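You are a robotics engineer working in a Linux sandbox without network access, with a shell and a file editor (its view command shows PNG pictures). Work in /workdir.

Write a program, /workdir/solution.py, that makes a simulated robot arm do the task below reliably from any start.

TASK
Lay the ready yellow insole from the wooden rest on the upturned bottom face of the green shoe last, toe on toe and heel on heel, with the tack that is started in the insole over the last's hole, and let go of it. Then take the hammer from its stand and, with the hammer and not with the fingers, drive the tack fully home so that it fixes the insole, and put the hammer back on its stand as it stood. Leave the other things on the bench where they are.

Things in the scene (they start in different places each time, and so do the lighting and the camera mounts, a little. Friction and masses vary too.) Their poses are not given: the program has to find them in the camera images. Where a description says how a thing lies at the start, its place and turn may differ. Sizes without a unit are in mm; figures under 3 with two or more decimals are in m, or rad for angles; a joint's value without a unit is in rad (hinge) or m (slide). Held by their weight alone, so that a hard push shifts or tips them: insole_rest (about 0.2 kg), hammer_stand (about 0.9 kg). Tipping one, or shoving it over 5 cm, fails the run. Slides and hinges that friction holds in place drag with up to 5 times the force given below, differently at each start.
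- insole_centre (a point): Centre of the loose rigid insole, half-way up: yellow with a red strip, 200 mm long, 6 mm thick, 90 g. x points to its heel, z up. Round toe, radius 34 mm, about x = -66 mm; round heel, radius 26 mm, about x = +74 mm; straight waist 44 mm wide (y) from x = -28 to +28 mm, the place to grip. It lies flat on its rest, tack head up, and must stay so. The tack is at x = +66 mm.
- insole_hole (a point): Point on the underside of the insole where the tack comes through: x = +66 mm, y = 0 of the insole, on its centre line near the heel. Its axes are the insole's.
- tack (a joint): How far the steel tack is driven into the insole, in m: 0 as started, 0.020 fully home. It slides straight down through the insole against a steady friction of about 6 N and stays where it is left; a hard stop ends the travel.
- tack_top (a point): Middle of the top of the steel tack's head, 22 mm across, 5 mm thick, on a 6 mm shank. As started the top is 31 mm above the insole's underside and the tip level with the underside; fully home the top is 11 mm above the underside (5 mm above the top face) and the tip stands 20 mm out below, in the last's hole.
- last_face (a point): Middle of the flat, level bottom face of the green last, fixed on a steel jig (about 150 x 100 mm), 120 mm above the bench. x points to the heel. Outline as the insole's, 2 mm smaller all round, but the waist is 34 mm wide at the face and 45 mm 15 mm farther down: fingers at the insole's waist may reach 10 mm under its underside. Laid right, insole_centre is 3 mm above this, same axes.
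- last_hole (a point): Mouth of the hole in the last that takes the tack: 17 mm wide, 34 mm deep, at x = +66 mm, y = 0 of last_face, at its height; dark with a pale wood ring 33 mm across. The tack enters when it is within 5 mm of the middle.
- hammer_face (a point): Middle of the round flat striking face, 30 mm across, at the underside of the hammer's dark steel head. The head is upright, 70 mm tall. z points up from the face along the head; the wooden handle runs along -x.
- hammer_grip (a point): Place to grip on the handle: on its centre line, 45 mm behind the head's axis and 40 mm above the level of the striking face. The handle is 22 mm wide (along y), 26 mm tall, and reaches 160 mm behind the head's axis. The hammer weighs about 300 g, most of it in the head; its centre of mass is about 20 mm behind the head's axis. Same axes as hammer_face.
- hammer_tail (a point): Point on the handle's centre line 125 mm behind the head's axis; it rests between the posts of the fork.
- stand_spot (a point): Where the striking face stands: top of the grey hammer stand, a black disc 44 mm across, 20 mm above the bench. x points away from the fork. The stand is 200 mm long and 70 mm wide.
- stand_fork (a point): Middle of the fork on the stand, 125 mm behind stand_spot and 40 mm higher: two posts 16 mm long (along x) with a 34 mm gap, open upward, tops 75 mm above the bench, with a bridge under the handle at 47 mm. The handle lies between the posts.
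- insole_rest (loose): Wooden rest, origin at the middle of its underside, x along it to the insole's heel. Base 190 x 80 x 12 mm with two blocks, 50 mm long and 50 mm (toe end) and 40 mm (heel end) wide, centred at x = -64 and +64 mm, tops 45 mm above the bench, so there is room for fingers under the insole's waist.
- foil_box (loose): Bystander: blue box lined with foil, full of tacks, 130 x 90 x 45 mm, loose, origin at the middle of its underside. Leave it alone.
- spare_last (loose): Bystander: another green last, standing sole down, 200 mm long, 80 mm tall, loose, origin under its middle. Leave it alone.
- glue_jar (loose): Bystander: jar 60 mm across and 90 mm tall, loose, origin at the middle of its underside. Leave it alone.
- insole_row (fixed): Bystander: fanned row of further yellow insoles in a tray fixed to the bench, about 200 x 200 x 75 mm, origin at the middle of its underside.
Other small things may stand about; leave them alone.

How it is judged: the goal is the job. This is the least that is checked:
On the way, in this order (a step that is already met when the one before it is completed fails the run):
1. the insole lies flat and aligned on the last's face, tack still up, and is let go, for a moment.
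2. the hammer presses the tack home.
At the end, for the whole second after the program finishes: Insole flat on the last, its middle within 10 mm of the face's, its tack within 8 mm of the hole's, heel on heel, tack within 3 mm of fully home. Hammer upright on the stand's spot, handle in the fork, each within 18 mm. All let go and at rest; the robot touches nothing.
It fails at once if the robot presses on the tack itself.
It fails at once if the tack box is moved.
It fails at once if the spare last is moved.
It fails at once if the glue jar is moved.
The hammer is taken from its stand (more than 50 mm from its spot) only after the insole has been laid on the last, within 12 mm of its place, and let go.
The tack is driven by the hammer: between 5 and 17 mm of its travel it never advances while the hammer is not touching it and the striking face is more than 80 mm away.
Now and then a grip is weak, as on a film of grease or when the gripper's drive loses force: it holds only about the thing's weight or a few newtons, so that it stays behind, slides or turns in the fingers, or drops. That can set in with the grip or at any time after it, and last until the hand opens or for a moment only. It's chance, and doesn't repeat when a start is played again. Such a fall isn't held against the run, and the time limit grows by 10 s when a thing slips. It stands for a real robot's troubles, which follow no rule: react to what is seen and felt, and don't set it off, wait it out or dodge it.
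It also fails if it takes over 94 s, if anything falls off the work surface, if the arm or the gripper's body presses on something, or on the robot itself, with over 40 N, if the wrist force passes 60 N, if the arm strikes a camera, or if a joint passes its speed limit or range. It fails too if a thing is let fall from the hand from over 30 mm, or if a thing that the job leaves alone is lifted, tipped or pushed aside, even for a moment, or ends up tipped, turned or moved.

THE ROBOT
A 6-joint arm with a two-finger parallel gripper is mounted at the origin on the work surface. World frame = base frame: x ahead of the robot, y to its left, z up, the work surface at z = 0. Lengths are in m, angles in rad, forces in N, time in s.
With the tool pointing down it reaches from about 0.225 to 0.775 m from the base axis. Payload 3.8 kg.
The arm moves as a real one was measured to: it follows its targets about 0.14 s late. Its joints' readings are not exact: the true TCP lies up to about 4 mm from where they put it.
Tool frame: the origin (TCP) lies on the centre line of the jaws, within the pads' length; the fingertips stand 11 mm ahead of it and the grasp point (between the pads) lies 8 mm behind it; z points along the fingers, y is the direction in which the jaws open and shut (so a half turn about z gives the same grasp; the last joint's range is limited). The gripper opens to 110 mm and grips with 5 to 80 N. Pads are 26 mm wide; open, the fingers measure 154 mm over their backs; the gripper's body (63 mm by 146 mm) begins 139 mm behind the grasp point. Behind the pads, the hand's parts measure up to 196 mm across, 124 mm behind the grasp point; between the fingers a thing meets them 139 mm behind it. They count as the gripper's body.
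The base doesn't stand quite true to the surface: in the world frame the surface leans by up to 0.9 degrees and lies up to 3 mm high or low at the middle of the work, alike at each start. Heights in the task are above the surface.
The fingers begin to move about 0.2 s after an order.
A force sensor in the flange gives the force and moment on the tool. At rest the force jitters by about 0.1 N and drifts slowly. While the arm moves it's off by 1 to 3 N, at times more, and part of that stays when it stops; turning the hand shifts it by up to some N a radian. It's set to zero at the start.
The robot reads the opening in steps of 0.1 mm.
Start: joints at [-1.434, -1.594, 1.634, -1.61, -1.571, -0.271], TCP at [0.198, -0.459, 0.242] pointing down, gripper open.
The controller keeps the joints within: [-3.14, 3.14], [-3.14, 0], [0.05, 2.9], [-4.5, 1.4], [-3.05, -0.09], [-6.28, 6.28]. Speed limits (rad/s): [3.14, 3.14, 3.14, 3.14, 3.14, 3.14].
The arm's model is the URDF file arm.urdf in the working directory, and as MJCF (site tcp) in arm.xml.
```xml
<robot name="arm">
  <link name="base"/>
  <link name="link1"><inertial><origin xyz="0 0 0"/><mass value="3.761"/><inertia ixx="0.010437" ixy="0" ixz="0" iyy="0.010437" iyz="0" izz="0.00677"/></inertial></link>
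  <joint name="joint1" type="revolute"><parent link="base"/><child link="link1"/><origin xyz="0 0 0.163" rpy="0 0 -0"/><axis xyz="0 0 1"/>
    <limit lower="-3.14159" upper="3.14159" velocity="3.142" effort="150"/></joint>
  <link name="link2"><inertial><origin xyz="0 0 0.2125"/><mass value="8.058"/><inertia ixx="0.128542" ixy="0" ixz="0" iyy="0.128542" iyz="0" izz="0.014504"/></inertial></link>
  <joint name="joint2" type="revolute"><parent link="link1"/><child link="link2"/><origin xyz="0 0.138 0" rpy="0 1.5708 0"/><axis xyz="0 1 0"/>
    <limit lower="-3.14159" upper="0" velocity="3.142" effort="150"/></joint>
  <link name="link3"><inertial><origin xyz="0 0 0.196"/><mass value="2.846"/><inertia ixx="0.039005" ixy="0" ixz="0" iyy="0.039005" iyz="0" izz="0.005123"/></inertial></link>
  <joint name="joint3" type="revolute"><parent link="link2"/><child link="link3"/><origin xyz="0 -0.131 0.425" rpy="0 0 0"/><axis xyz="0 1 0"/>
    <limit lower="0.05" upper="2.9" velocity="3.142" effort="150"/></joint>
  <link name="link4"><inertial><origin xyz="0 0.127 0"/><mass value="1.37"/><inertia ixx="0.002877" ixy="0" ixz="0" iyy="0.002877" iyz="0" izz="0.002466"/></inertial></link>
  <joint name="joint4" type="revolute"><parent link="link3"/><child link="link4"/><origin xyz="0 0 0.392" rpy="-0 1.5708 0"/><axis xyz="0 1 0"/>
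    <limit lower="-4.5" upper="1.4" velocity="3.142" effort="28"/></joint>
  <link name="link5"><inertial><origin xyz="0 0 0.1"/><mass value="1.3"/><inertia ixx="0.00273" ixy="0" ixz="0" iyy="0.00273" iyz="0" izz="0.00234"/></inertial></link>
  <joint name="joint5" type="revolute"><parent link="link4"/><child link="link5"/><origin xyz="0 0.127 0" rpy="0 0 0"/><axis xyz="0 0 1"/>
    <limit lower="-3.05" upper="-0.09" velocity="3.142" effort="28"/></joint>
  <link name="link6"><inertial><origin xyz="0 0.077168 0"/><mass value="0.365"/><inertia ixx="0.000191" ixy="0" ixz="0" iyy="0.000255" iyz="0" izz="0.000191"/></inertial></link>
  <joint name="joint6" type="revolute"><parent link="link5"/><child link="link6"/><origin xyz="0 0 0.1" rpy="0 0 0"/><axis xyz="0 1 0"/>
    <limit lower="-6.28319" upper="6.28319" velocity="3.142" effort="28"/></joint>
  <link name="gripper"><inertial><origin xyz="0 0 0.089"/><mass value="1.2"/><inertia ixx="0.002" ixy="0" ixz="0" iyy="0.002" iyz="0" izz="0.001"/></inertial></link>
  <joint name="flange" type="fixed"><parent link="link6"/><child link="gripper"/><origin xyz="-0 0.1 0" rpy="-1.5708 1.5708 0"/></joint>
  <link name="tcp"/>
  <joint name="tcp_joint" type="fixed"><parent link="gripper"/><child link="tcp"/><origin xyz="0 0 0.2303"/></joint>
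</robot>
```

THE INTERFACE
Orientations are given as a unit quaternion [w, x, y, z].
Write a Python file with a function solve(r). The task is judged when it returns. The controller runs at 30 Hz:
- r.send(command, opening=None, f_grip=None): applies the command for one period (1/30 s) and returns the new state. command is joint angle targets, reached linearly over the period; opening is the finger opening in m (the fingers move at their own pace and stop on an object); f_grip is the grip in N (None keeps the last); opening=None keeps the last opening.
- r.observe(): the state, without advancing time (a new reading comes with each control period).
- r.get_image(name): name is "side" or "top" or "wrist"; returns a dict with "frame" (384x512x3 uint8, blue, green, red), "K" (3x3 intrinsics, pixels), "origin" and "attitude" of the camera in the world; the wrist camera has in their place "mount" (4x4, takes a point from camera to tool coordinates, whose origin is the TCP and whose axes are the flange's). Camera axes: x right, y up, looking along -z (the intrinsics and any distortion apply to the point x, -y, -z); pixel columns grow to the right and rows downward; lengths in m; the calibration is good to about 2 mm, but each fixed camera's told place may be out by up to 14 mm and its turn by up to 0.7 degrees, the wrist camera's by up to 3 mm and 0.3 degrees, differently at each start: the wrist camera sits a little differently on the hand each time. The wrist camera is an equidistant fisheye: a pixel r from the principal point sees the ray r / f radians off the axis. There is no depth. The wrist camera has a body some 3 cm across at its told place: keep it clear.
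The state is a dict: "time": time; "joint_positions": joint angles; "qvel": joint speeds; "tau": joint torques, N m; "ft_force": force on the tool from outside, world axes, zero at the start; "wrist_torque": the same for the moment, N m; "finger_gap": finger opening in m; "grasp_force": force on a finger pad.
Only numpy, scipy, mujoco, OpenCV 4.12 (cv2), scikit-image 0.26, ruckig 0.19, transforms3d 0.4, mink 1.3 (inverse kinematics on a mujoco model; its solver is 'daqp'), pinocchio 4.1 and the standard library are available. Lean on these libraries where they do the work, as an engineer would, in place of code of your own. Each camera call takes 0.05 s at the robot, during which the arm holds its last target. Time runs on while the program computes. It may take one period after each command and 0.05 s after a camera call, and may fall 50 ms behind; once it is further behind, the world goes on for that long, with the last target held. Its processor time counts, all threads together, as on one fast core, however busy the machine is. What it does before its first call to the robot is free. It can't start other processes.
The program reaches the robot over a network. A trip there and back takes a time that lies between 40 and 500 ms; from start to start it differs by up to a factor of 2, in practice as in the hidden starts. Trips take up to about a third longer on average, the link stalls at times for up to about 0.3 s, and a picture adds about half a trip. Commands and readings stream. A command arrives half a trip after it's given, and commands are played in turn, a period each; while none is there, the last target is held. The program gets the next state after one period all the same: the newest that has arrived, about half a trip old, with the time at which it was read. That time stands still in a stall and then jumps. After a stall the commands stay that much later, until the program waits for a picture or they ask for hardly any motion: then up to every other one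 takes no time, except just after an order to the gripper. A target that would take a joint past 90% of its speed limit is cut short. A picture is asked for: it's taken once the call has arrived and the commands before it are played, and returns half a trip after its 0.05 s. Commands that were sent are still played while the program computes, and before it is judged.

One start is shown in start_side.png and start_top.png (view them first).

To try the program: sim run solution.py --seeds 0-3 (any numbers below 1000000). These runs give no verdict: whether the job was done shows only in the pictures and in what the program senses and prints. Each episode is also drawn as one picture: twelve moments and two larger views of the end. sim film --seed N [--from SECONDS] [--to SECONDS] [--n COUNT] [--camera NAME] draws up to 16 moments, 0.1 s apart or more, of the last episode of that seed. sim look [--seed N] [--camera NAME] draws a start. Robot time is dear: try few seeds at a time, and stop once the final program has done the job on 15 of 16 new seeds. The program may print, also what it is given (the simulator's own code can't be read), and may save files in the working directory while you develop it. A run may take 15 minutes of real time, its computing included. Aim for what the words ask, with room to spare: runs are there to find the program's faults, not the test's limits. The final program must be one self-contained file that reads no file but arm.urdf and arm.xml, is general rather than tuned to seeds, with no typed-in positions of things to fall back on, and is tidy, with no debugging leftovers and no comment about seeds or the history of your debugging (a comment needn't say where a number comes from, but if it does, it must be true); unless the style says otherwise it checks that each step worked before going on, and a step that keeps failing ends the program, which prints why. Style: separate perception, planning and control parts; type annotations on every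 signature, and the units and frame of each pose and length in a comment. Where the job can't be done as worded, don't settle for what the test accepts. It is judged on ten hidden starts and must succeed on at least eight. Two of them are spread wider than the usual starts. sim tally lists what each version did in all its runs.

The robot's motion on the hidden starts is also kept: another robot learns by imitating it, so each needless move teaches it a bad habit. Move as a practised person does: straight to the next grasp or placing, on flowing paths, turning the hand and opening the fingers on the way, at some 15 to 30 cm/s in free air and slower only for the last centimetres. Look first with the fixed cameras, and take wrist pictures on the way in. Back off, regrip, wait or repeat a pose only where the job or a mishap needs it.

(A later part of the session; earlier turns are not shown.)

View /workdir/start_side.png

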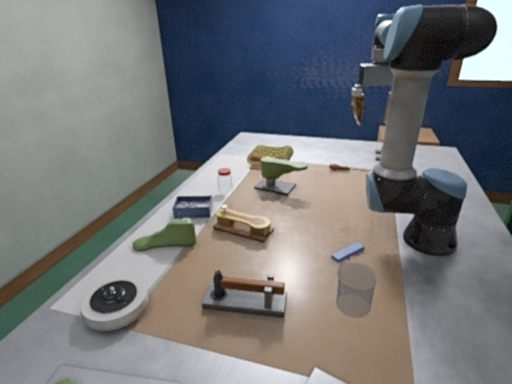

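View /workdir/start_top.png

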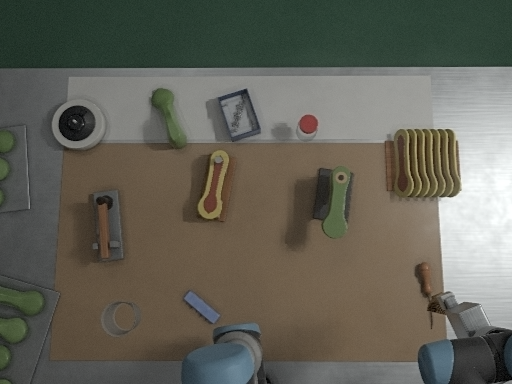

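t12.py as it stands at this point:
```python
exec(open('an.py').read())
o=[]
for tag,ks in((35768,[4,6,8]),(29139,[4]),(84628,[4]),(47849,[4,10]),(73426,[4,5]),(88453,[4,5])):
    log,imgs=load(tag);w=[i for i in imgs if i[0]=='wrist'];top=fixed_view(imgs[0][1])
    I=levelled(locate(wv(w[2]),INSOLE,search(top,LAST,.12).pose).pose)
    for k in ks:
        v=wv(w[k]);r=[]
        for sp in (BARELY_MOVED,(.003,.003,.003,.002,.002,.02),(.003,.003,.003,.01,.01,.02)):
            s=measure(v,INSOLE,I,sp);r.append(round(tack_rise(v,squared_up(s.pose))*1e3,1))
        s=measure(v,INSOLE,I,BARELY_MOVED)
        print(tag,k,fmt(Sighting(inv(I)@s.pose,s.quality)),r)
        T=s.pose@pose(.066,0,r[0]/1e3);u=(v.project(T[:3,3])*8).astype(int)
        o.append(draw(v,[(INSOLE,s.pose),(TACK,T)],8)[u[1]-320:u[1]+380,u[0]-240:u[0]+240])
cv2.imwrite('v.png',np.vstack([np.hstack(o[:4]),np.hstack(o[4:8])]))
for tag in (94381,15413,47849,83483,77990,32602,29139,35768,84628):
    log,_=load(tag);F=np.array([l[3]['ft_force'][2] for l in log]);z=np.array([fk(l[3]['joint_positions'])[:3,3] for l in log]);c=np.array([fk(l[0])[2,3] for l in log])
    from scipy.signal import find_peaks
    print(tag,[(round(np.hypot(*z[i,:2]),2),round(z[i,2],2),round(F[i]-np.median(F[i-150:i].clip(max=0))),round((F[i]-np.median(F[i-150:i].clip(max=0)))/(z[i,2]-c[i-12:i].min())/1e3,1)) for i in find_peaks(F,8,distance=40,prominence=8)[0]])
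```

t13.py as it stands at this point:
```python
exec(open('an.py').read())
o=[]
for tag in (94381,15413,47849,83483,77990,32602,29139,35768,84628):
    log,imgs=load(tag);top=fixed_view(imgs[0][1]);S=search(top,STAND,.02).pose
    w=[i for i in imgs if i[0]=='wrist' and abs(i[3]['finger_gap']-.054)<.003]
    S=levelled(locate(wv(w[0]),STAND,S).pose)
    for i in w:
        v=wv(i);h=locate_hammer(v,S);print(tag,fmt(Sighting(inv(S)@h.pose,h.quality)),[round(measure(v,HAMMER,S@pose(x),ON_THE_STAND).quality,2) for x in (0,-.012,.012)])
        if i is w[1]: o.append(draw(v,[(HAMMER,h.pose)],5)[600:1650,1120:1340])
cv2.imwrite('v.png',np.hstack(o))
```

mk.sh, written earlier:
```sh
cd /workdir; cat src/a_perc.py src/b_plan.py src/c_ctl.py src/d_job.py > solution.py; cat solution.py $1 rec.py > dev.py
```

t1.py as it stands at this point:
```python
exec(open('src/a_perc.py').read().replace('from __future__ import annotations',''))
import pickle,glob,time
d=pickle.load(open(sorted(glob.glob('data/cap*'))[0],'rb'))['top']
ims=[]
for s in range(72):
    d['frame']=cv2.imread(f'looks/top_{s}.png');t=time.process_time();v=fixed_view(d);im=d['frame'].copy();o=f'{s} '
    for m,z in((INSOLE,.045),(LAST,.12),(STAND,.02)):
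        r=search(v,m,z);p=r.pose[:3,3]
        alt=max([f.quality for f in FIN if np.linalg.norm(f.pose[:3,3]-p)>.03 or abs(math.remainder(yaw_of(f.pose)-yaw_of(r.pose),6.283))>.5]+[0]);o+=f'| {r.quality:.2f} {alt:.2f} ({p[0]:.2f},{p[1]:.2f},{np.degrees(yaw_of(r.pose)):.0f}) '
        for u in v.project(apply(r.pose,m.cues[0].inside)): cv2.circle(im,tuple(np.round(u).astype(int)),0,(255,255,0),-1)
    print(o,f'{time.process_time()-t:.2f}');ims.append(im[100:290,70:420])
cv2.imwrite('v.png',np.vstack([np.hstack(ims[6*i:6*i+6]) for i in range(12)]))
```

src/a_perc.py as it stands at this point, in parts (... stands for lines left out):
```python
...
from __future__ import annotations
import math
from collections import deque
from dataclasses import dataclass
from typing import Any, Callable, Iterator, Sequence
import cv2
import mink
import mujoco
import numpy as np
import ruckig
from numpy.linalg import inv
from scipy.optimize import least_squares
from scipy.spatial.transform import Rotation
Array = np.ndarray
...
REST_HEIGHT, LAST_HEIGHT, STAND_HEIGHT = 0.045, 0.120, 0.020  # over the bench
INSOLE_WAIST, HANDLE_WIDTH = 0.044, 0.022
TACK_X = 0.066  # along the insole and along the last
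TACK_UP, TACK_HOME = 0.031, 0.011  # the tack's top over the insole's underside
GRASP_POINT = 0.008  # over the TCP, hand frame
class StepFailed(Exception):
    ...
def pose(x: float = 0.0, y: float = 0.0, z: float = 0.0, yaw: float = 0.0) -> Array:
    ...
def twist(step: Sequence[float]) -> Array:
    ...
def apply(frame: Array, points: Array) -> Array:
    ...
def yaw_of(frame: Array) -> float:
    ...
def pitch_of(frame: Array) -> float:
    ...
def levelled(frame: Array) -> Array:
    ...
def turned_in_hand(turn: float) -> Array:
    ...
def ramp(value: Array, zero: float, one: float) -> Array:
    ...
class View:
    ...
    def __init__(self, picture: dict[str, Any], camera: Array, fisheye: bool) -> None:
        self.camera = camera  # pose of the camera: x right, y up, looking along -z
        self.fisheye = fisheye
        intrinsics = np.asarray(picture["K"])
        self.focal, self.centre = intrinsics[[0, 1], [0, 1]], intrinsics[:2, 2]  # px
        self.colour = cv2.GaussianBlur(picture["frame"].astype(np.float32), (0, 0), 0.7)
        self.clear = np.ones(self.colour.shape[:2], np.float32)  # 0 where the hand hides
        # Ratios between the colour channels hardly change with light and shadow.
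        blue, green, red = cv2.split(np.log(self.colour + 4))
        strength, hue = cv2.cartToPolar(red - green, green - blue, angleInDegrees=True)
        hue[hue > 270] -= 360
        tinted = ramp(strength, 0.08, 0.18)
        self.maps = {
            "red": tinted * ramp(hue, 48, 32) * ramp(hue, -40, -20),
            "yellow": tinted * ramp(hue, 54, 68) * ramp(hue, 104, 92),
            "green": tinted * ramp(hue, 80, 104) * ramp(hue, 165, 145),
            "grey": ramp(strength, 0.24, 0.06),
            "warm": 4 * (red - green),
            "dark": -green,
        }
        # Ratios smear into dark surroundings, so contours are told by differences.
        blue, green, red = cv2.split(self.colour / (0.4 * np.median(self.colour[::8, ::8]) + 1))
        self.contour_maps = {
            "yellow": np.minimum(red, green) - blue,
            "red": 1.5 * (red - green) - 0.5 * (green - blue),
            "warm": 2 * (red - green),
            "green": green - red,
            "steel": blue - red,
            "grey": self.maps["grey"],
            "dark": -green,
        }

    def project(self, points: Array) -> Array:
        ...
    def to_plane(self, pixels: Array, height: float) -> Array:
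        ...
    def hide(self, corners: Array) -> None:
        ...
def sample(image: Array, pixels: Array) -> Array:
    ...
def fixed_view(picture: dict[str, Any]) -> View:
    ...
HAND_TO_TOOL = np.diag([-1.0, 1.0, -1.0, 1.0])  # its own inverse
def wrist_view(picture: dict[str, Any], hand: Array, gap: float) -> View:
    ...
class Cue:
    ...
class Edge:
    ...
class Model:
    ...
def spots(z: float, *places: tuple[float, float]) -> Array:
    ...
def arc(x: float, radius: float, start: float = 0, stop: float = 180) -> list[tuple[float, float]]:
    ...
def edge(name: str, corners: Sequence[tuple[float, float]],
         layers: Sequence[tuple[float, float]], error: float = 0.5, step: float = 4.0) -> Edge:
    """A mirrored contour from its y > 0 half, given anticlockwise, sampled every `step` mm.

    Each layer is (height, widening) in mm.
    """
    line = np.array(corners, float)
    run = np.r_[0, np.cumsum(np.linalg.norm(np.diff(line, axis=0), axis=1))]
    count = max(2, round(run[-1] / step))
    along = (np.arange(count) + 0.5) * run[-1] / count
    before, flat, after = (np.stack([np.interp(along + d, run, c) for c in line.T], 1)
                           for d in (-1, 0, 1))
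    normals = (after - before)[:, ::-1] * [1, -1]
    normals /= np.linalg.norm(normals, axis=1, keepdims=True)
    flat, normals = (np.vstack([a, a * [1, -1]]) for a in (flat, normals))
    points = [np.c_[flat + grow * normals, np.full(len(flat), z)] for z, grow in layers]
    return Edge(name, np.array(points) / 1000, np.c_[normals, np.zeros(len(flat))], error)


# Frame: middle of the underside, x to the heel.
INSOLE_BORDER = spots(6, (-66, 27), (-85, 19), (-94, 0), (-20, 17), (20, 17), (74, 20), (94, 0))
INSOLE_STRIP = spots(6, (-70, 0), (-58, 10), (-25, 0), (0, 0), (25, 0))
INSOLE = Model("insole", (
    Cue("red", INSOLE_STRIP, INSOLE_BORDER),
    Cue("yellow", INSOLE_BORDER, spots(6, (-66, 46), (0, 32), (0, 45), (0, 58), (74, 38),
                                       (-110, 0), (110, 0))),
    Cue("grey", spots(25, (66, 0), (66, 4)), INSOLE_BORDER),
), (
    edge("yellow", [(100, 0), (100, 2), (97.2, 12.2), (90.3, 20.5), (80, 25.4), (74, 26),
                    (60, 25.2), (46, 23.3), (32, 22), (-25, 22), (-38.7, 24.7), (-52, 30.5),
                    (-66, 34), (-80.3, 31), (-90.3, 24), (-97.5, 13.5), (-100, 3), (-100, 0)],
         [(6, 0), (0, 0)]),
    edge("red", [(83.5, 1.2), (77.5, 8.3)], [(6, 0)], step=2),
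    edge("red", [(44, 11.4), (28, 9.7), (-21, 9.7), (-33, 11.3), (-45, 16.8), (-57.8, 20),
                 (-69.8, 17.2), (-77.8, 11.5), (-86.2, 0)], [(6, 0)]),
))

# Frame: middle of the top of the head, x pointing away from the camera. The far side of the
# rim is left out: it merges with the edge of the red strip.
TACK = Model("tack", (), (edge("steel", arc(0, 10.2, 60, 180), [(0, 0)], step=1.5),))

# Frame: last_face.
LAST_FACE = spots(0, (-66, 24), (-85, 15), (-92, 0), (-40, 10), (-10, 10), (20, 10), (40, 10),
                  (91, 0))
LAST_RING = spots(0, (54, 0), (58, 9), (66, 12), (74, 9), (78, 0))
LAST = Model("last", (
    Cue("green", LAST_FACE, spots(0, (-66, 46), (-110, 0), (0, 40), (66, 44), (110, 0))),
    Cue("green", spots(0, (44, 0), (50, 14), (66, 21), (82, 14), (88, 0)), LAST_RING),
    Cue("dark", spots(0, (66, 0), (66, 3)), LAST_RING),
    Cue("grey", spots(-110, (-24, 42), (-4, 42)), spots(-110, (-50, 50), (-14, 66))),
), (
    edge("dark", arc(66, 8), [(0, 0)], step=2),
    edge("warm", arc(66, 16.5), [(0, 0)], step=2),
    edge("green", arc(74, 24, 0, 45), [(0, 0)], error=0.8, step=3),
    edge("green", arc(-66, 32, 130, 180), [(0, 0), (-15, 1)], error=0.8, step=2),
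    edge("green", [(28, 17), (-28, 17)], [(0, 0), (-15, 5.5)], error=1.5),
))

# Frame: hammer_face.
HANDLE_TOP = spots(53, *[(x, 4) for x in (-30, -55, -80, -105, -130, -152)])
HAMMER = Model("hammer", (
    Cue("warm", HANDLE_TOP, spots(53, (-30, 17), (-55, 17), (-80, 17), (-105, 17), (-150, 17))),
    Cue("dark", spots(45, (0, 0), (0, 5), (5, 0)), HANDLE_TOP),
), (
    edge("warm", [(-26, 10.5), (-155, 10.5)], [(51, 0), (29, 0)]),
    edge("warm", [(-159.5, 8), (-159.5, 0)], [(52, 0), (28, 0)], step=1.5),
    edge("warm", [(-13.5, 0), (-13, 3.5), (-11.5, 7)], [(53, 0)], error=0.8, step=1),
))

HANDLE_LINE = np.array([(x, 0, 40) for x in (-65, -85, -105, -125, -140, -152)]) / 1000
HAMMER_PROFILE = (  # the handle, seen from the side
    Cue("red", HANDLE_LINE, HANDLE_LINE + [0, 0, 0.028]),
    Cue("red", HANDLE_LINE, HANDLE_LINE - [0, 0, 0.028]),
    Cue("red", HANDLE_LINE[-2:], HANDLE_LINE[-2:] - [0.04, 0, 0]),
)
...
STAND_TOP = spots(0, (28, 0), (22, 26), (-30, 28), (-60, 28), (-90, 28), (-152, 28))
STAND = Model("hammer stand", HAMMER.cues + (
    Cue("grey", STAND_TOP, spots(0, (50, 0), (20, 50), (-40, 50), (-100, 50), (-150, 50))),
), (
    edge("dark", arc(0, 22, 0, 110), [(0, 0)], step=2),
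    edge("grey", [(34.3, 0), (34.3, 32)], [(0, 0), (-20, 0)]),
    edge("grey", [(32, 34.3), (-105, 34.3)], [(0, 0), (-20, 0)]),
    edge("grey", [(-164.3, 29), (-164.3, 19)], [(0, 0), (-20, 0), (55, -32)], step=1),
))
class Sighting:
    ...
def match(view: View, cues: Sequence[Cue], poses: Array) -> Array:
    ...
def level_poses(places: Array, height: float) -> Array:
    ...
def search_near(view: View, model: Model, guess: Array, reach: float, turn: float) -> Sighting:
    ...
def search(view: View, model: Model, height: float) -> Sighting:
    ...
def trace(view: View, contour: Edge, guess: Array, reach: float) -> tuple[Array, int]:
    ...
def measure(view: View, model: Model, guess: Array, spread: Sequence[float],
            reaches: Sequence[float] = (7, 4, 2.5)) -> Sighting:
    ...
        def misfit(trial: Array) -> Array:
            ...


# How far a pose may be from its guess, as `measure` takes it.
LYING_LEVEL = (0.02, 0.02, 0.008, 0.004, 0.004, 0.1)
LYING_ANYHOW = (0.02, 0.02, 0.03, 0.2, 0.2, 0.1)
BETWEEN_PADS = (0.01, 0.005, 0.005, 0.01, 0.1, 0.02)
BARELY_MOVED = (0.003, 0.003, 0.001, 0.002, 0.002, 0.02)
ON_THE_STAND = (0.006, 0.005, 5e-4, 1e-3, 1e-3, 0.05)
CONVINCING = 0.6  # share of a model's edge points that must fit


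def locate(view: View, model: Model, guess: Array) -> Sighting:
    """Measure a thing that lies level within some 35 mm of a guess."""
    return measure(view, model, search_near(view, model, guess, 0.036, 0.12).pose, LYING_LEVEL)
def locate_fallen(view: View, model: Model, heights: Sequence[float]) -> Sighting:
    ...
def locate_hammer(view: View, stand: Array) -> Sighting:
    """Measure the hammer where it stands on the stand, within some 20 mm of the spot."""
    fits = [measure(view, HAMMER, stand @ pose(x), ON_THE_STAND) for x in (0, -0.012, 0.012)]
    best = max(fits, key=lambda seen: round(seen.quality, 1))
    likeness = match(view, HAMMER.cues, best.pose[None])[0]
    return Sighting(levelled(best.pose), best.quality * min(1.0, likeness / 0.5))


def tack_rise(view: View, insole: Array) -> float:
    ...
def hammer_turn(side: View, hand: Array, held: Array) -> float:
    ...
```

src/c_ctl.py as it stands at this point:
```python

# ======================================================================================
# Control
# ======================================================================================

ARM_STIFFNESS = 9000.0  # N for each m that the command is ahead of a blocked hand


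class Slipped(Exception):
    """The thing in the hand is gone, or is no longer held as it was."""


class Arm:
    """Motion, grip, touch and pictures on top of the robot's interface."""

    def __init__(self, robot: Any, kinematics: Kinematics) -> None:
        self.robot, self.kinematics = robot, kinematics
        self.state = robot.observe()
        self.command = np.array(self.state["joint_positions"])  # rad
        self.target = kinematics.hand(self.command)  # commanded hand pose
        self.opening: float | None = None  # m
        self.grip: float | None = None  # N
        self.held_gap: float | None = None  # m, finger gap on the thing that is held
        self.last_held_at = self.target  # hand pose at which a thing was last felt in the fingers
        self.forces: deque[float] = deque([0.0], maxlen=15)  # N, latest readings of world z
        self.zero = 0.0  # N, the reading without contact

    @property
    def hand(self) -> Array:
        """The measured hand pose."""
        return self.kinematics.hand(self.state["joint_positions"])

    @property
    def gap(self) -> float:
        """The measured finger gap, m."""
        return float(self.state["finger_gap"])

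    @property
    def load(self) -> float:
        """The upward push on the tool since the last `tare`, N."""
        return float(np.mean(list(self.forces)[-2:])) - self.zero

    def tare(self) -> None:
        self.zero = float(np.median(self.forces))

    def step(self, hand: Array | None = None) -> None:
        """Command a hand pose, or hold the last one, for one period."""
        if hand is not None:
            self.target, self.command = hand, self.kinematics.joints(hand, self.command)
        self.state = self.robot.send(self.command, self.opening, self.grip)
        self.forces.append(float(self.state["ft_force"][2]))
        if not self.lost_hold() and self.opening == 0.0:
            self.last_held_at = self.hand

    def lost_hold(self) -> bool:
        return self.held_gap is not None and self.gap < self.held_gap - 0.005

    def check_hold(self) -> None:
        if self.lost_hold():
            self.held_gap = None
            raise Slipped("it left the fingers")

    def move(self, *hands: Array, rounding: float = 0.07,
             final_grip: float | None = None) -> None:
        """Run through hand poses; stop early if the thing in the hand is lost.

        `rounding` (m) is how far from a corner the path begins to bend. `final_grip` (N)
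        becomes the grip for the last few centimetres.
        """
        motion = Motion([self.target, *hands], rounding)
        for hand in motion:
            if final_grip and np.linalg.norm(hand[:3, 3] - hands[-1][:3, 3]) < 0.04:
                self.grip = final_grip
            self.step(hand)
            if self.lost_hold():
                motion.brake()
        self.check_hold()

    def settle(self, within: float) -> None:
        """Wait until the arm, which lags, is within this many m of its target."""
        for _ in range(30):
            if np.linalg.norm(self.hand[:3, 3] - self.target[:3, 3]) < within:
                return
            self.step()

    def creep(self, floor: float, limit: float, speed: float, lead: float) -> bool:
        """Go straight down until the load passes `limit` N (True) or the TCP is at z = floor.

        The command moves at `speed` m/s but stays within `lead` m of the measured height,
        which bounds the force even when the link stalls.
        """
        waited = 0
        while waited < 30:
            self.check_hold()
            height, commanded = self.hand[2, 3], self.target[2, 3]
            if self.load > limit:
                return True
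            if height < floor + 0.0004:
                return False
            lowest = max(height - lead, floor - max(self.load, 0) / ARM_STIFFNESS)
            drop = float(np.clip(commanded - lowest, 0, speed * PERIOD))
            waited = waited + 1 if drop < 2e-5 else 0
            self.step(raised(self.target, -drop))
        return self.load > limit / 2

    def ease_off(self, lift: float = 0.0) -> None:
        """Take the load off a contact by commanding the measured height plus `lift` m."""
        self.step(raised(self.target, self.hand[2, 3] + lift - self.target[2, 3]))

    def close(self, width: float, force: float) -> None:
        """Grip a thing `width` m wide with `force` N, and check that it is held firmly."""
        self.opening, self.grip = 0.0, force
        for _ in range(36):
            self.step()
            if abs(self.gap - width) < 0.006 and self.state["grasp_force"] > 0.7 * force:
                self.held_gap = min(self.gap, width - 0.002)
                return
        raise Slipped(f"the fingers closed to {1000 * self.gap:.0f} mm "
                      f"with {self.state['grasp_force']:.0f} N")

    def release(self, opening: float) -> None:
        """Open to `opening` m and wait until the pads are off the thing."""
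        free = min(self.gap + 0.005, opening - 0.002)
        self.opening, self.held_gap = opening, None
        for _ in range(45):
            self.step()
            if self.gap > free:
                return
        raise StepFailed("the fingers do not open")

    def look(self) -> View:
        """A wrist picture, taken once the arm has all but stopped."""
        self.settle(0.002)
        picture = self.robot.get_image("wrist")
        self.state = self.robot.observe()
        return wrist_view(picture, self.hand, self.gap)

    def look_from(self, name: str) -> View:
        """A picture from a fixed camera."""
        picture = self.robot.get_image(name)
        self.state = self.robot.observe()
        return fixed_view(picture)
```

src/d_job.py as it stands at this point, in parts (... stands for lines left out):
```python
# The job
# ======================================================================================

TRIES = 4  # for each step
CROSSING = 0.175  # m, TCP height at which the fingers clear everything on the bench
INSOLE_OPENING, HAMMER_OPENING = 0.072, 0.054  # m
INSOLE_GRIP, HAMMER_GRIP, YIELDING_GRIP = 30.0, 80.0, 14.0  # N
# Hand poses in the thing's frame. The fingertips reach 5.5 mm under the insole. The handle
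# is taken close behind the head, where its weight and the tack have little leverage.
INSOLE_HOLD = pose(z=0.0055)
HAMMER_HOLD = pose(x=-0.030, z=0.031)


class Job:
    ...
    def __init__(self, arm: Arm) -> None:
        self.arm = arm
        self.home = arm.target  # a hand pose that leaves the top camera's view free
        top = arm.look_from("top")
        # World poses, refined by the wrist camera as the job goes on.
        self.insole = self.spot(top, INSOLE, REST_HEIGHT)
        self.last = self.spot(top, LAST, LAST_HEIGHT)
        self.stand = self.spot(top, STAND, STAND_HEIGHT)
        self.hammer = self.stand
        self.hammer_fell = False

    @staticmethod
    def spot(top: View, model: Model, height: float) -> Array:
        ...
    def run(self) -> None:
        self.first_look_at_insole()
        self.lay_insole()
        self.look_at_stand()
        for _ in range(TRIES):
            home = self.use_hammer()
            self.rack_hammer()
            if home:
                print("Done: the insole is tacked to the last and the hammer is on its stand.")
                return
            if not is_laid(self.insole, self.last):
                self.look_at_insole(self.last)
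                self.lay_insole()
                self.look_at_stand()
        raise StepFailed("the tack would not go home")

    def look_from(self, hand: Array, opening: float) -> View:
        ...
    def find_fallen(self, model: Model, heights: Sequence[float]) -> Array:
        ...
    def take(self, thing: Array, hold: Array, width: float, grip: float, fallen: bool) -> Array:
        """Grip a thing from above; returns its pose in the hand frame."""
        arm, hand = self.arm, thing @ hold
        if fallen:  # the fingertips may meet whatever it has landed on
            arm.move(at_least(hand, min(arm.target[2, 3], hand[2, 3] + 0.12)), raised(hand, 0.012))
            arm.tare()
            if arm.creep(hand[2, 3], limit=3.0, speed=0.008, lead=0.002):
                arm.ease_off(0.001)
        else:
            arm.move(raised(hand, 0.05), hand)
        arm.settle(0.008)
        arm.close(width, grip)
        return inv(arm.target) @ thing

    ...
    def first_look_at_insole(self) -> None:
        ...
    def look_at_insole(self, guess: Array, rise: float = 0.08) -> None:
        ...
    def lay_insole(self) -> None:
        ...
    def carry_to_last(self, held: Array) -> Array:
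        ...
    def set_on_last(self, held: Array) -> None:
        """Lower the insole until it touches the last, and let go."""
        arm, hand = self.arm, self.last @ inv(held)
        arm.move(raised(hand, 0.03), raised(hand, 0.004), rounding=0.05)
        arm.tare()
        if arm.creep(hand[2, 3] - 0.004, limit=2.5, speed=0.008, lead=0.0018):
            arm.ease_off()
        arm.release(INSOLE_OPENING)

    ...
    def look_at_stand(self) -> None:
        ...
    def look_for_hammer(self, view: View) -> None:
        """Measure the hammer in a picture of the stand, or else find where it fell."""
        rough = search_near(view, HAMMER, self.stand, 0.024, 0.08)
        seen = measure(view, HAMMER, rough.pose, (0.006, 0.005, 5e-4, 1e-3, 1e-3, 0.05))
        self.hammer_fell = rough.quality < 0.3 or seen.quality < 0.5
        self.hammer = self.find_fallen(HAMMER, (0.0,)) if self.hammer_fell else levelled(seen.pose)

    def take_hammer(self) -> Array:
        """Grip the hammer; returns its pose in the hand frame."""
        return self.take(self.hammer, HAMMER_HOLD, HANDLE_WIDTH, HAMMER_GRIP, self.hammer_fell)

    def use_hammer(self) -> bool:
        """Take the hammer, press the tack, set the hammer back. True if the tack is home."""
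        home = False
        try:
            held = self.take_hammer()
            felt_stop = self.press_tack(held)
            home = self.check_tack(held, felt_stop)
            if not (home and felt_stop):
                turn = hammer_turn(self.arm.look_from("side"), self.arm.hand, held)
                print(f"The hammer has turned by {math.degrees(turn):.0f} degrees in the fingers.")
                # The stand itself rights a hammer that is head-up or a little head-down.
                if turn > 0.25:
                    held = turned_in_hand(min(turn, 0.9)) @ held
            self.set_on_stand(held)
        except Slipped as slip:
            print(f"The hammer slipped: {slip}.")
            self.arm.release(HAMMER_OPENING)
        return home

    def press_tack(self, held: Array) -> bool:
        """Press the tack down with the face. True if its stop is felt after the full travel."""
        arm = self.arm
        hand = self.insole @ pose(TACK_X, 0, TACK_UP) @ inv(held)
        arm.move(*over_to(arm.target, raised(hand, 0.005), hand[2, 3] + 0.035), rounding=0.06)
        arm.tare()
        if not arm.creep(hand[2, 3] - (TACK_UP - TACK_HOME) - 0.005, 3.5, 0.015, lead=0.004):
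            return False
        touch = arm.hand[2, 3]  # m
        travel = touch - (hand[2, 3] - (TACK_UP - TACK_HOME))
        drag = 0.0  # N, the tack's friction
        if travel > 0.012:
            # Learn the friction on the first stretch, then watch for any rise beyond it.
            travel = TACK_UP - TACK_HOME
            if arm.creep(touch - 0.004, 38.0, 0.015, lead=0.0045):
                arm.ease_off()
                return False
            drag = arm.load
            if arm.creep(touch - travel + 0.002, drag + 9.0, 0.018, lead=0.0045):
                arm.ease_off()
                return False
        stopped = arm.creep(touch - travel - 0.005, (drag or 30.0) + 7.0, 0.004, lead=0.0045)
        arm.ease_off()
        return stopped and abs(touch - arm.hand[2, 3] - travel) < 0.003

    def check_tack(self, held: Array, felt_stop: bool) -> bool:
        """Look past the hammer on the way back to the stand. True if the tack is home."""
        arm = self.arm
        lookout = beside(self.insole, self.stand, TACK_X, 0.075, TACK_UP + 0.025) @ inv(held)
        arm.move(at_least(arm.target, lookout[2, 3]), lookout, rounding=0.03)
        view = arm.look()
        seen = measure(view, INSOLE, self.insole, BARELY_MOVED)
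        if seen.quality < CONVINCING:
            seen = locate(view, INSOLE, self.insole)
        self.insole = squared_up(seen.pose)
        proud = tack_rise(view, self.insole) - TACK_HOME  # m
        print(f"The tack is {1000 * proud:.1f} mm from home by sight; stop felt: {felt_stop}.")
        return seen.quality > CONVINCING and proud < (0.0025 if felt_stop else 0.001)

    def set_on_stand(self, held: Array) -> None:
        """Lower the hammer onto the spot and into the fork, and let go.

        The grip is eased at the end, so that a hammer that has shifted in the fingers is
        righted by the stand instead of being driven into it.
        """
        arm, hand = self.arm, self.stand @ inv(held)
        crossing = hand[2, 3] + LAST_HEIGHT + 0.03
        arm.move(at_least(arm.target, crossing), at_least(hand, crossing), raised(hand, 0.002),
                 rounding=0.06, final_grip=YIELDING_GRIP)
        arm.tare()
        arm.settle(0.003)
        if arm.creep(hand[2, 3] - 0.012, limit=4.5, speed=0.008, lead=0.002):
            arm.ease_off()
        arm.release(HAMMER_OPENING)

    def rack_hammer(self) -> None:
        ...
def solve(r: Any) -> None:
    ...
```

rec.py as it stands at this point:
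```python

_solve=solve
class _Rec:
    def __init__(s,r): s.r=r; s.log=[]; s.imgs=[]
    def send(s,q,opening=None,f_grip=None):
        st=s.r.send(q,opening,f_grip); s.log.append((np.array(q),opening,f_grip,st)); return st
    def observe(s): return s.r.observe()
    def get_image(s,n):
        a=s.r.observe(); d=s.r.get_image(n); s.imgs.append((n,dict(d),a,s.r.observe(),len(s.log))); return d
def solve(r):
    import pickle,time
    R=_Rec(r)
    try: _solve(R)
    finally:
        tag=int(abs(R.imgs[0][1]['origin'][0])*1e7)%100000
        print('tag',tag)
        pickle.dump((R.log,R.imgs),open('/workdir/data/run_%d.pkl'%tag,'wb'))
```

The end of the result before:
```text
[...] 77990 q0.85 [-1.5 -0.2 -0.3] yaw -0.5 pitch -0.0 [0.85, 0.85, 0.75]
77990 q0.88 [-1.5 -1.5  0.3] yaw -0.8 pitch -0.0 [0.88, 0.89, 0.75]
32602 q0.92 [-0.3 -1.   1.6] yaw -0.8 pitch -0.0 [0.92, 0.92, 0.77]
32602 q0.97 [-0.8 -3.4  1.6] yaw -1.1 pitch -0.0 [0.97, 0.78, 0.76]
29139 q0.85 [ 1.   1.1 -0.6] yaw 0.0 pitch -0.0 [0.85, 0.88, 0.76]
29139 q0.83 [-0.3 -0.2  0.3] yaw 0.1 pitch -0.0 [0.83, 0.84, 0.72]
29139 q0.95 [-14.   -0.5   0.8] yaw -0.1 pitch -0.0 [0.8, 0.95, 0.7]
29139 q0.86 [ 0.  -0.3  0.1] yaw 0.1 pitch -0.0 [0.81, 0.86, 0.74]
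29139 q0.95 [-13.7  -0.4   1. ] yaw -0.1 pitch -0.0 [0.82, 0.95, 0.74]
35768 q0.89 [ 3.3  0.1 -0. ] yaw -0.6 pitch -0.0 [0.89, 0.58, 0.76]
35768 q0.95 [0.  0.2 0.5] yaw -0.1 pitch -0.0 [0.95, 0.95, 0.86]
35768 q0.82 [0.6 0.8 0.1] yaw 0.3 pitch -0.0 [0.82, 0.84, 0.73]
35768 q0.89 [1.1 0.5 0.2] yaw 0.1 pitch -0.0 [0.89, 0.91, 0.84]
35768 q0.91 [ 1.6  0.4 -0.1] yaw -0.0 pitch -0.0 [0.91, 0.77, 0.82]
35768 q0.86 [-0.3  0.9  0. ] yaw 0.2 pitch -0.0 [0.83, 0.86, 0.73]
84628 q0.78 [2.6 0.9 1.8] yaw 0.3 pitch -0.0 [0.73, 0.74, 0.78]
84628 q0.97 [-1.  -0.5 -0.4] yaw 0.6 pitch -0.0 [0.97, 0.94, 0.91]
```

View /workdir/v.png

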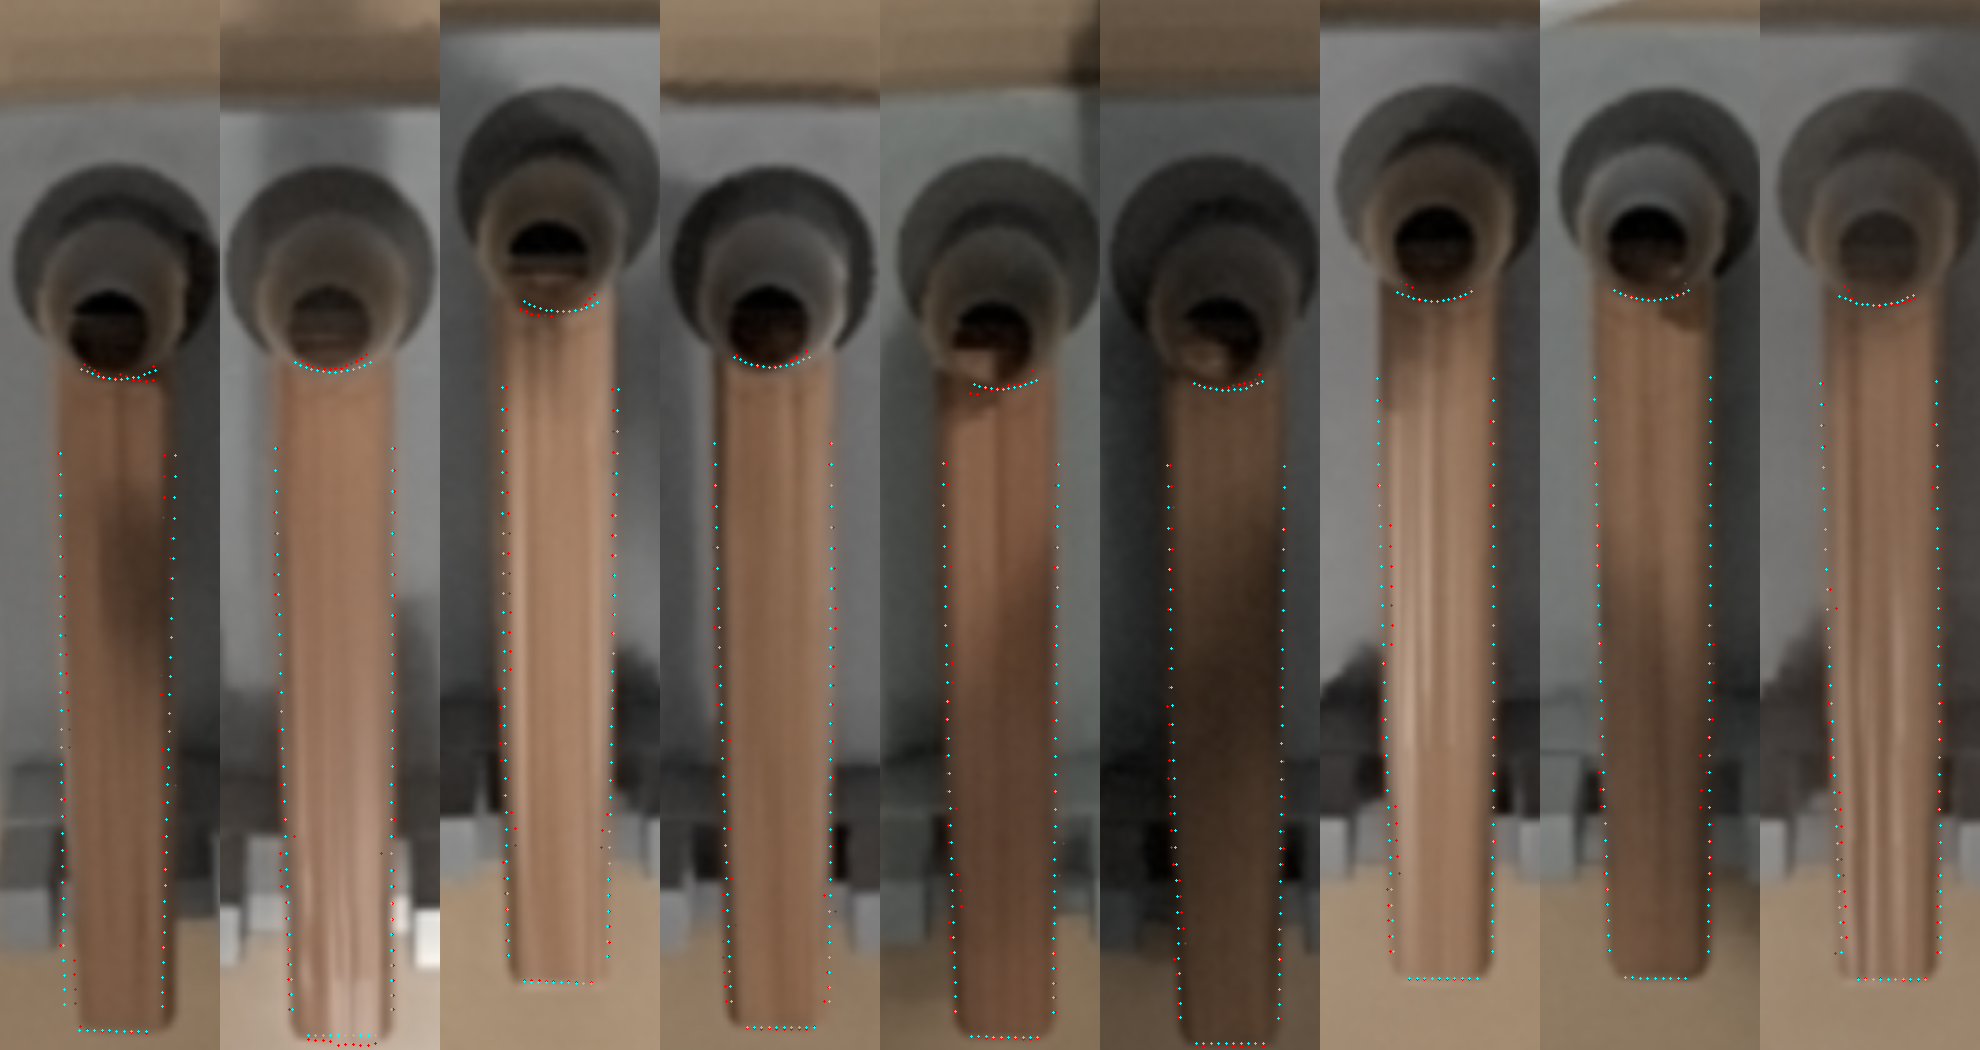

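```bash
cd /workdir; python - <<'E'
p='src/a_perc.py';s=open(p).read()
s=s.replace("arc(0, 10.2, 60, 180)","arc(0, 10.6, 60, 180)")
s=s.replace('''edge("warm", [(-26, 10.5), (-155, 10.5)], [(51, 0), (29, 0)]),''','''edge("wood", [(-26, 11), (-155, 11)], [(51, 0), (29, 0)], error=0.7, step=7),''')
s=s.replace('''            "grey": self.maps["grey"],
''','''            "grey": self.maps["grey"],
            "wood": self.maps["warm"],
''').replace("so contours are told by differences","so most contours are told by differences")
s=s.replace('''    best = max(fits, key=lambda seen: round(seen.quality, 1))
''','''    best = max(fits, key=lambda seen: seen.quality + (0.05 if seen is fits[0] else 0))
''')
open(p,'w').write(s)

p='src/c_ctl.py';s=open(p).read()
s=s.replace('''ARM_STIFFNESS = 9000.0  # N for each m that the command is ahead of a blocked hand''','''SHOULDER_STIFFNESS = 3700.0  # N m/rad, as measured by pressing down at several reaches''')
a=s.index("    def creep(");b=s.index("    def ease_off")
s=s[:a]+'''    def creep(self, floor: float, limit: float, speed: float, push: float) -> bool:
        """Go straight down until the load passes `limit` N (True) or the TCP is at z = floor.

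        The command moves at up to `speed` m/s, but never gets so far ahead of the measured
        height that a blocked hand would press with over `push` N, even if the link stalls.
        """
        stiffness = SHOULDER_STIFFNESS / np.sum(self.target[:2, 3] ** 2)  # N/m
        waited = 0  # periods without headway
        while waited < 30:
            self.check_hold()
            height, commanded = self.hand[2, 3], self.target[2, 3]
            if self.load > limit:
                return True
            if height < floor + 0.0005:
                return False
            lowest = max(height - push / stiffness, floor - max(self.load, 0) / stiffness)
            drop = float(np.clip(commanded - lowest, 0, speed * PERIOD))
            waited = waited + 1 if drop < 2e-5 else 0
            self.step(raised(self.target, -drop))
        return self.load > limit / 2

'''+s[b:]
open(p,'w').write(s)

p='src/d_job.py';s=open(p).read()
s=s.replace("speed=0.008, lead=0.002)","speed=0.008, push=22.0)").replace("speed=0.008, lead=0.0018)","speed=0.008, push=22.0)")
a=s.index("    def press_tack(");b=s.index("    def set_on_stand")
s=s[:a]+'''    def press_tack(self, held: Array) -> bool:
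        """Press the tack down with the face. True if a stop is felt about where it is due."""
        arm, travel = self.arm, self.tack_proud
        hand = self.insole @ pose(TACK_X, 0, TACK_HOME + travel) @ inv(held)
        arm.move(*over_to(arm.target, raised(hand, 0.005), hand[2, 3] + 0.035), rounding=0.06)
        arm.tare()
        if not arm.creep(hand[2, 3] - 0.012, limit=3.5, speed=0.015, push=40.0):
            return False
        touch = arm.hand[2, 3]  # m
        limit, jammed = MAX_TACK_DRAG + 6.0, False  # N
        if travel > 0.008:
            # Learn the tack's friction on the first stretch, then watch for a rise beyond it.
            jammed = arm.creep(touch - 0.004, limit, speed=0.015, push=43.0)
            limit = min(arm.load, MAX_TACK_DRAG) + 8.0
            jammed = jammed or arm.creep(touch - travel + 0.002, limit, speed=0.018,
                                         push=max(40.0, limit + 10.0))
        stopped = not jammed and arm.creep(touch - travel - 0.006, limit, speed=0.004, push=46.0)
        arm.ease_off()
        return stopped

    def check_tack(self, held: Array, felt_stop: bool) -> bool:
        """Look past the hammer on the way back to the stand. True if the tack is home."""
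        arm = self.arm
        lookout = beside(self.insole, self.stand, TACK_X, 0.075, TACK_UP + 0.025) @ inv(held)
        arm.move(at_least(arm.target, lookout[2, 3]), lookout, rounding=0.03)
        view = arm.look()
        seen = measure(view, INSOLE, self.insole, BARELY_MOVED)
        if seen.quality < CONVINCING:
            seen = locate(view, INSOLE, self.insole)
        self.insole = squared_up(seen.pose)
        proud = tack_rise(view, self.insole) - TACK_HOME  # m, good to about 1.5 mm
        print(f"The tack is seen {1000 * proud:.1f} mm from home; stop felt: {felt_stop}.")
        self.tack_proud = float(np.clip(proud, 0, TACK_UP - TACK_HOME))
        return seen.quality > CONVINCING and proud < (0.0035 if felt_stop else 0.0005)

'''+s[b:]
s=s.replace('''        self.hammer_fell = False

''','''        self.hammer_fell = False
        self.tack_proud = TACK_UP - TACK_HOME  # m of travel left

''')
s=s.replace("# Hand poses in the thing's","MAX_TACK_DRAG = 30.0  # N\n# Hand poses in the thing's")
s=s.replace('''            if not is_laid(self.insole, self.last):
                self.look_at_insole(self.last)
''','''            # A tack that is well into the hole holds the insole in its place.
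            if self.tack_proud > 0.012 and not is_laid(self.insole, self.last):
                self.look_at_insole(self.last, rise=0.055)
''')
a=s.index("        rough = search_near(view, HAMMER");b=s.index("    def take_hammer")
s=s[:a]+'''        seen = locate_hammer(view, self.stand)
        self.hammer_fell = seen.quality < 0.45
        self.hammer = self.find_fallen(HAMMER, (0.0,)) if self.hammer_fell else seen.pose

'''+s[b:]
s=s.replace('''            if not (home and felt_stop):
''','''            if not home:
''')
s=s.replace('''                print(f"The hammer has turned by {math.degrees(turn):.0f} degrees in the fingers.")
''','''                print(f"The hammer seems turned by {math.degrees(turn):.0f} degrees in the hand.")
''')
open(p,'w').write(s)
E
python t12.py | head -11 | cut -d']' -f2-; python t13.py
```

```text
 yaw 0.2 pitch 0.0 [10.2, 10.2, 11.0]
 yaw 0.2 pitch -0.0 [10.2, 10.4, 10.8]
 yaw 0.1 pitch -0.0 [10.2, 10.4, 10.0]
 yaw 0.4 pitch 0.0 [11.3, 11.5, 11.9]
 yaw 0.2 pitch 0.0 [11.6, 11.7, 11.6]
 yaw 0.1 pitch 0.0 [29.7, 29.6, 29.1]
 yaw -0.1 pitch 0.0 [9.5, 9.6, 9.6]
 yaw 0.1 pitch 0.0 [29.3, 29.5, 29.0]
 yaw 0.3 pitch 0.0 [9.0, 9.1, 8.6]
 yaw 0.2 pitch 0.0 [29.2, 29.4, 28.9]
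 yaw 0.2 pitch 0.0 [10.8, 11.0, 10.4]
94381 q0.93 [ 2.4 -0.6 -0.3] yaw -1.5 pitch -0.0 [0.93, 0.52, 0.97]
94381 q0.98 [ 2.1 -1.9 -0.1] yaw -2.0 pitch -0.0 [0.98, 0.55, 0.93]
15413 q1.00 [ 1.5 -2.   0.5] yaw 0.4 pitch -0.0 [0.9, 1.0, 0.93]
15413 q0.83 [ 4.1 -1.9  1.7] yaw 0.6 pitch -0.0 [0.83, 0.68, 0.83]
47849 q1.00 [ 0.2  0.  -0.8] yaw 0.3 pitch -0.0 [1.0, 1.0, 0.83]
47849 q0.97 [-2.4  0.2 -0.7] yaw -0.2 pitch -0.0 [0.97, 0.97, 0.8]
47849 q0.98 [-2.   0.1 -0.5] yaw -0.2 pitch -0.0 [0.98, 0.98, 0.8]
47849 q0.95 [ 0.4  0.4 -0.6] yaw 0.3 pitch -0.0 [0.95, 0.97, 0.8]
83483 q0.95 [ 4.  -1.3 -0.3] yaw 0.3 pitch -0.0 [0.95, 0.52, 0.97]
83483 q0.95 [ 5.1 -0.9  1. ] yaw 0.3 pitch -0.0 [0.95, 0.5, 0.95]
77990 q0.90 [-1.7  0.3 -0.5] yaw -0.4 pitch -0.0 [0.9, 0.9, 0.75]
77990 q0.88 [-1.4 -0.9  0.4] yaw -0.6 pitch -0.0 [0.88, 0.83, 0.72]
32602 q0.98 [-0.3 -0.8  1.6] yaw -0.8 pitch -0.0 [0.98, 0.98, 0.8]
32602 q0.98 [-0.9 -3.1  1.4] yaw -1.0 pitch -0.0 [0.98, 0.75, 0.77]
29139 q0.92 [ 1.2  0.5 -0.6] yaw -0.4 pitch -0.0 [0.92, 0.95, 0.83]
29139 q0.93 [-0.2 -0.7  0.4] yaw -0.3 pitch -0.0 [0.93, 0.95, 0.8]
29139 q0.98 [-14.1  -0.7   0.7] yaw -0.3 pitch -0.0 [0.82, 0.98, 0.67]
29139 q0.98 [ 0.1 -0.7  0.1] yaw -0.3 pitch -0.0 [0.9, 0.98, 0.82]
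29139 q0.97 [-14.   -0.8   0.8] yaw -0.3 pitch -0.0 [0.82, 0.97, 0.73]
35768 q0.92 [ 3.3 -0.2 -0.1] yaw -0.7 pitch -0.0 [0.92, 0.53, 0.7]
35768 q0.98 [-0.1  0.1  0.3] yaw -0.0 pitch -0.0 [0.98, 0.98, 0.83]
35768 q0.97 [0.6 0.1 0.2] yaw 0.0 pitch -0.0 [0.97, 0.97, 0.83]
35768 q0.98 [1.1 0.4 0.1] yaw 0.1 pitch -0.0 [0.98, 0.98, 0.95]
35768 q0.98 [ 1.5  0.2 -0.2] yaw -0.1 pitch -0.0 [0.98, 0.83, 0.9]
35768 q0.97 [-0.3  0.2  0.1] yaw -0.1 pitch -0.0 [0.97, 1.0, 0.82]
84628 q0.92 [0.8 0.1 0.2] yaw -0.3 pitch -0.0 [0.92, 0.8, 0.95]
84628 q0.93 [-1.  -1.2 -0.3] yaw 0.1 pitch -0.0 [0.93, 0.93, 0.93]
```

```bash
cd /workdir; sed -i 's/ON_THE_STAND = (0.006, 0.005, 5e-4/ON_THE_STAND = (0.006, 0.005, 1e-4/' src/a_perc.py; cat > rec.py <<'E'

_solve=solve
class _Rec:
    def __init__(s,r): s.r=r; s.log=[]; s.imgs=[]
    def send(s,q,opening=None,f_grip=None):
        if 'HOOK' in globals(): opening,f_grip=HOOK(s,opening,f_grip)
        st=s.r.send(q,opening,f_grip); s.log.append((np.array(q),opening,f_grip,st)); return st
    def observe(s): return s.r.observe()
    def get_image(s,n):
        a=s.r.observe(); d=s.r.get_image(n); s.imgs.append((n,dict(d),a,s.r.observe(),len(s.log))); return d
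def solve(r):
    import pickle,os
    R=_Rec(r)
    try: _solve(R)
    finally:
        tag=int(abs(R.imgs[0][1]['origin'][0])*1e7)%100000
        while os.path.exists('/workdir/data/run_%d.pkl'%tag): tag+=100000
        prev=None;o=[]
        for l in R.log:
            g=round(float(l[3]['finger_gap'])*1e3,1),round(float(l[3]['grasp_force']))
            if l[1]==0 and prev and prev[1]>1 and (abs(g[0]-prev[0])>.5 or abs(g[1]-prev[1])>5): o.append((round(l[3]['time'],1),*g))
            prev=g
        print('tag',tag,o[:24])
        pickle.dump((R.log,R.imgs),open('/workdir/data/run_%d.pkl'%tag,'wb'))
E
sh mk.sh; sim run dev.py --seeds 8,9,10,11,13,14 | grep -v drawn
```

```text
seed 8: ran (25.87 s, 0.26 s of it while the program computed)
  peaks (forces smoothed over 0.04 s; joint_speed as a share of its limit): {'wrist_N': 21.91, 'joint_speed': 0.25}
  printed:
    The tack is seen -1.3 mm from home; stop felt: True.
    Done: the insole is tacked to the last and the hammer is on its stand.
    tag 147849 [(14.3, 19.6, 80), (22.1, 21.1, 14)]
seed 9: ran (26.94 s, 0.22 s of it while the program computed)
  peaks (forces smoothed over 0.04 s; joint_speed as a share of its limit): {'wrist_N': 20.1, 'joint_speed': 0.35}
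  printed:
    The tack is seen 0.4 mm from home; stop felt: True.
    Done: the insole is tacked to the last and the hammer is on its stand.
    tag 184628 [(5.6, 41.3, 30), (23.3, 20.8, 13)]
seed 10: ran (26.3 s, 0.48 s of it while the program computed)
  peaks (forces smoothed over 0.04 s; joint_speed as a share of its limit): {'wrist_N': 19.79, 'joint_speed': 0.26}
  printed:
    The tack is seen -0.4 mm from home; stop felt: True.
    Done: the insole is tacked to the last and the hammer is on its stand.
    tag 4575 [(5.8, 41.3, 30), (15.2, 19.6, 80), (22.6, 21.1, 14)]
seed 11: ran (25.27 s, 0.18 s of it while the program computed)
  peaks (forces smoothed over 0.04 s; joint_speed as a share of its limit): {'wrist_N': 20.48, 'joint_speed': 0.36}
  printed:
    The tack is seen -2.2 mm from home; stop felt: True.
    Done: the insole is tacked to the last and the hammer is on its stand.
    tag 56509 [(13.0, 19.6, 80), (21.4, 21.1, 14)]
seed 13: ran (26.99 s, 0.25 s of it while the program computed)
  peaks (forces smoothed over 0.04 s; joint_speed as a share of its limit): {'wrist_N': 20.95, 'joint_speed': 0.24}
  printed:
    The tack is seen 1.2 mm from home; stop felt: True.
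    Done: the insole is tacked to the last and the hammer is on its stand.
    tag 72205 [(5.7, 41.3, 30), (22.7, 20.8, 13)]
seed 14: ran (24.27 s, 0.17 s of it while the program computed)
  peaks (forces smoothed over 0.04 s; joint_speed as a share of its limit): {'wrist_N': 22.14, 'joint_speed': 0.24}
  printed:
    The tack is seen -0.9 mm from home; stop felt: True.
    Done: the insole is tacked to the last and the hammer is on its stand.
    tag 29861 [(20.3, 21.1, 14)]
6 run
```

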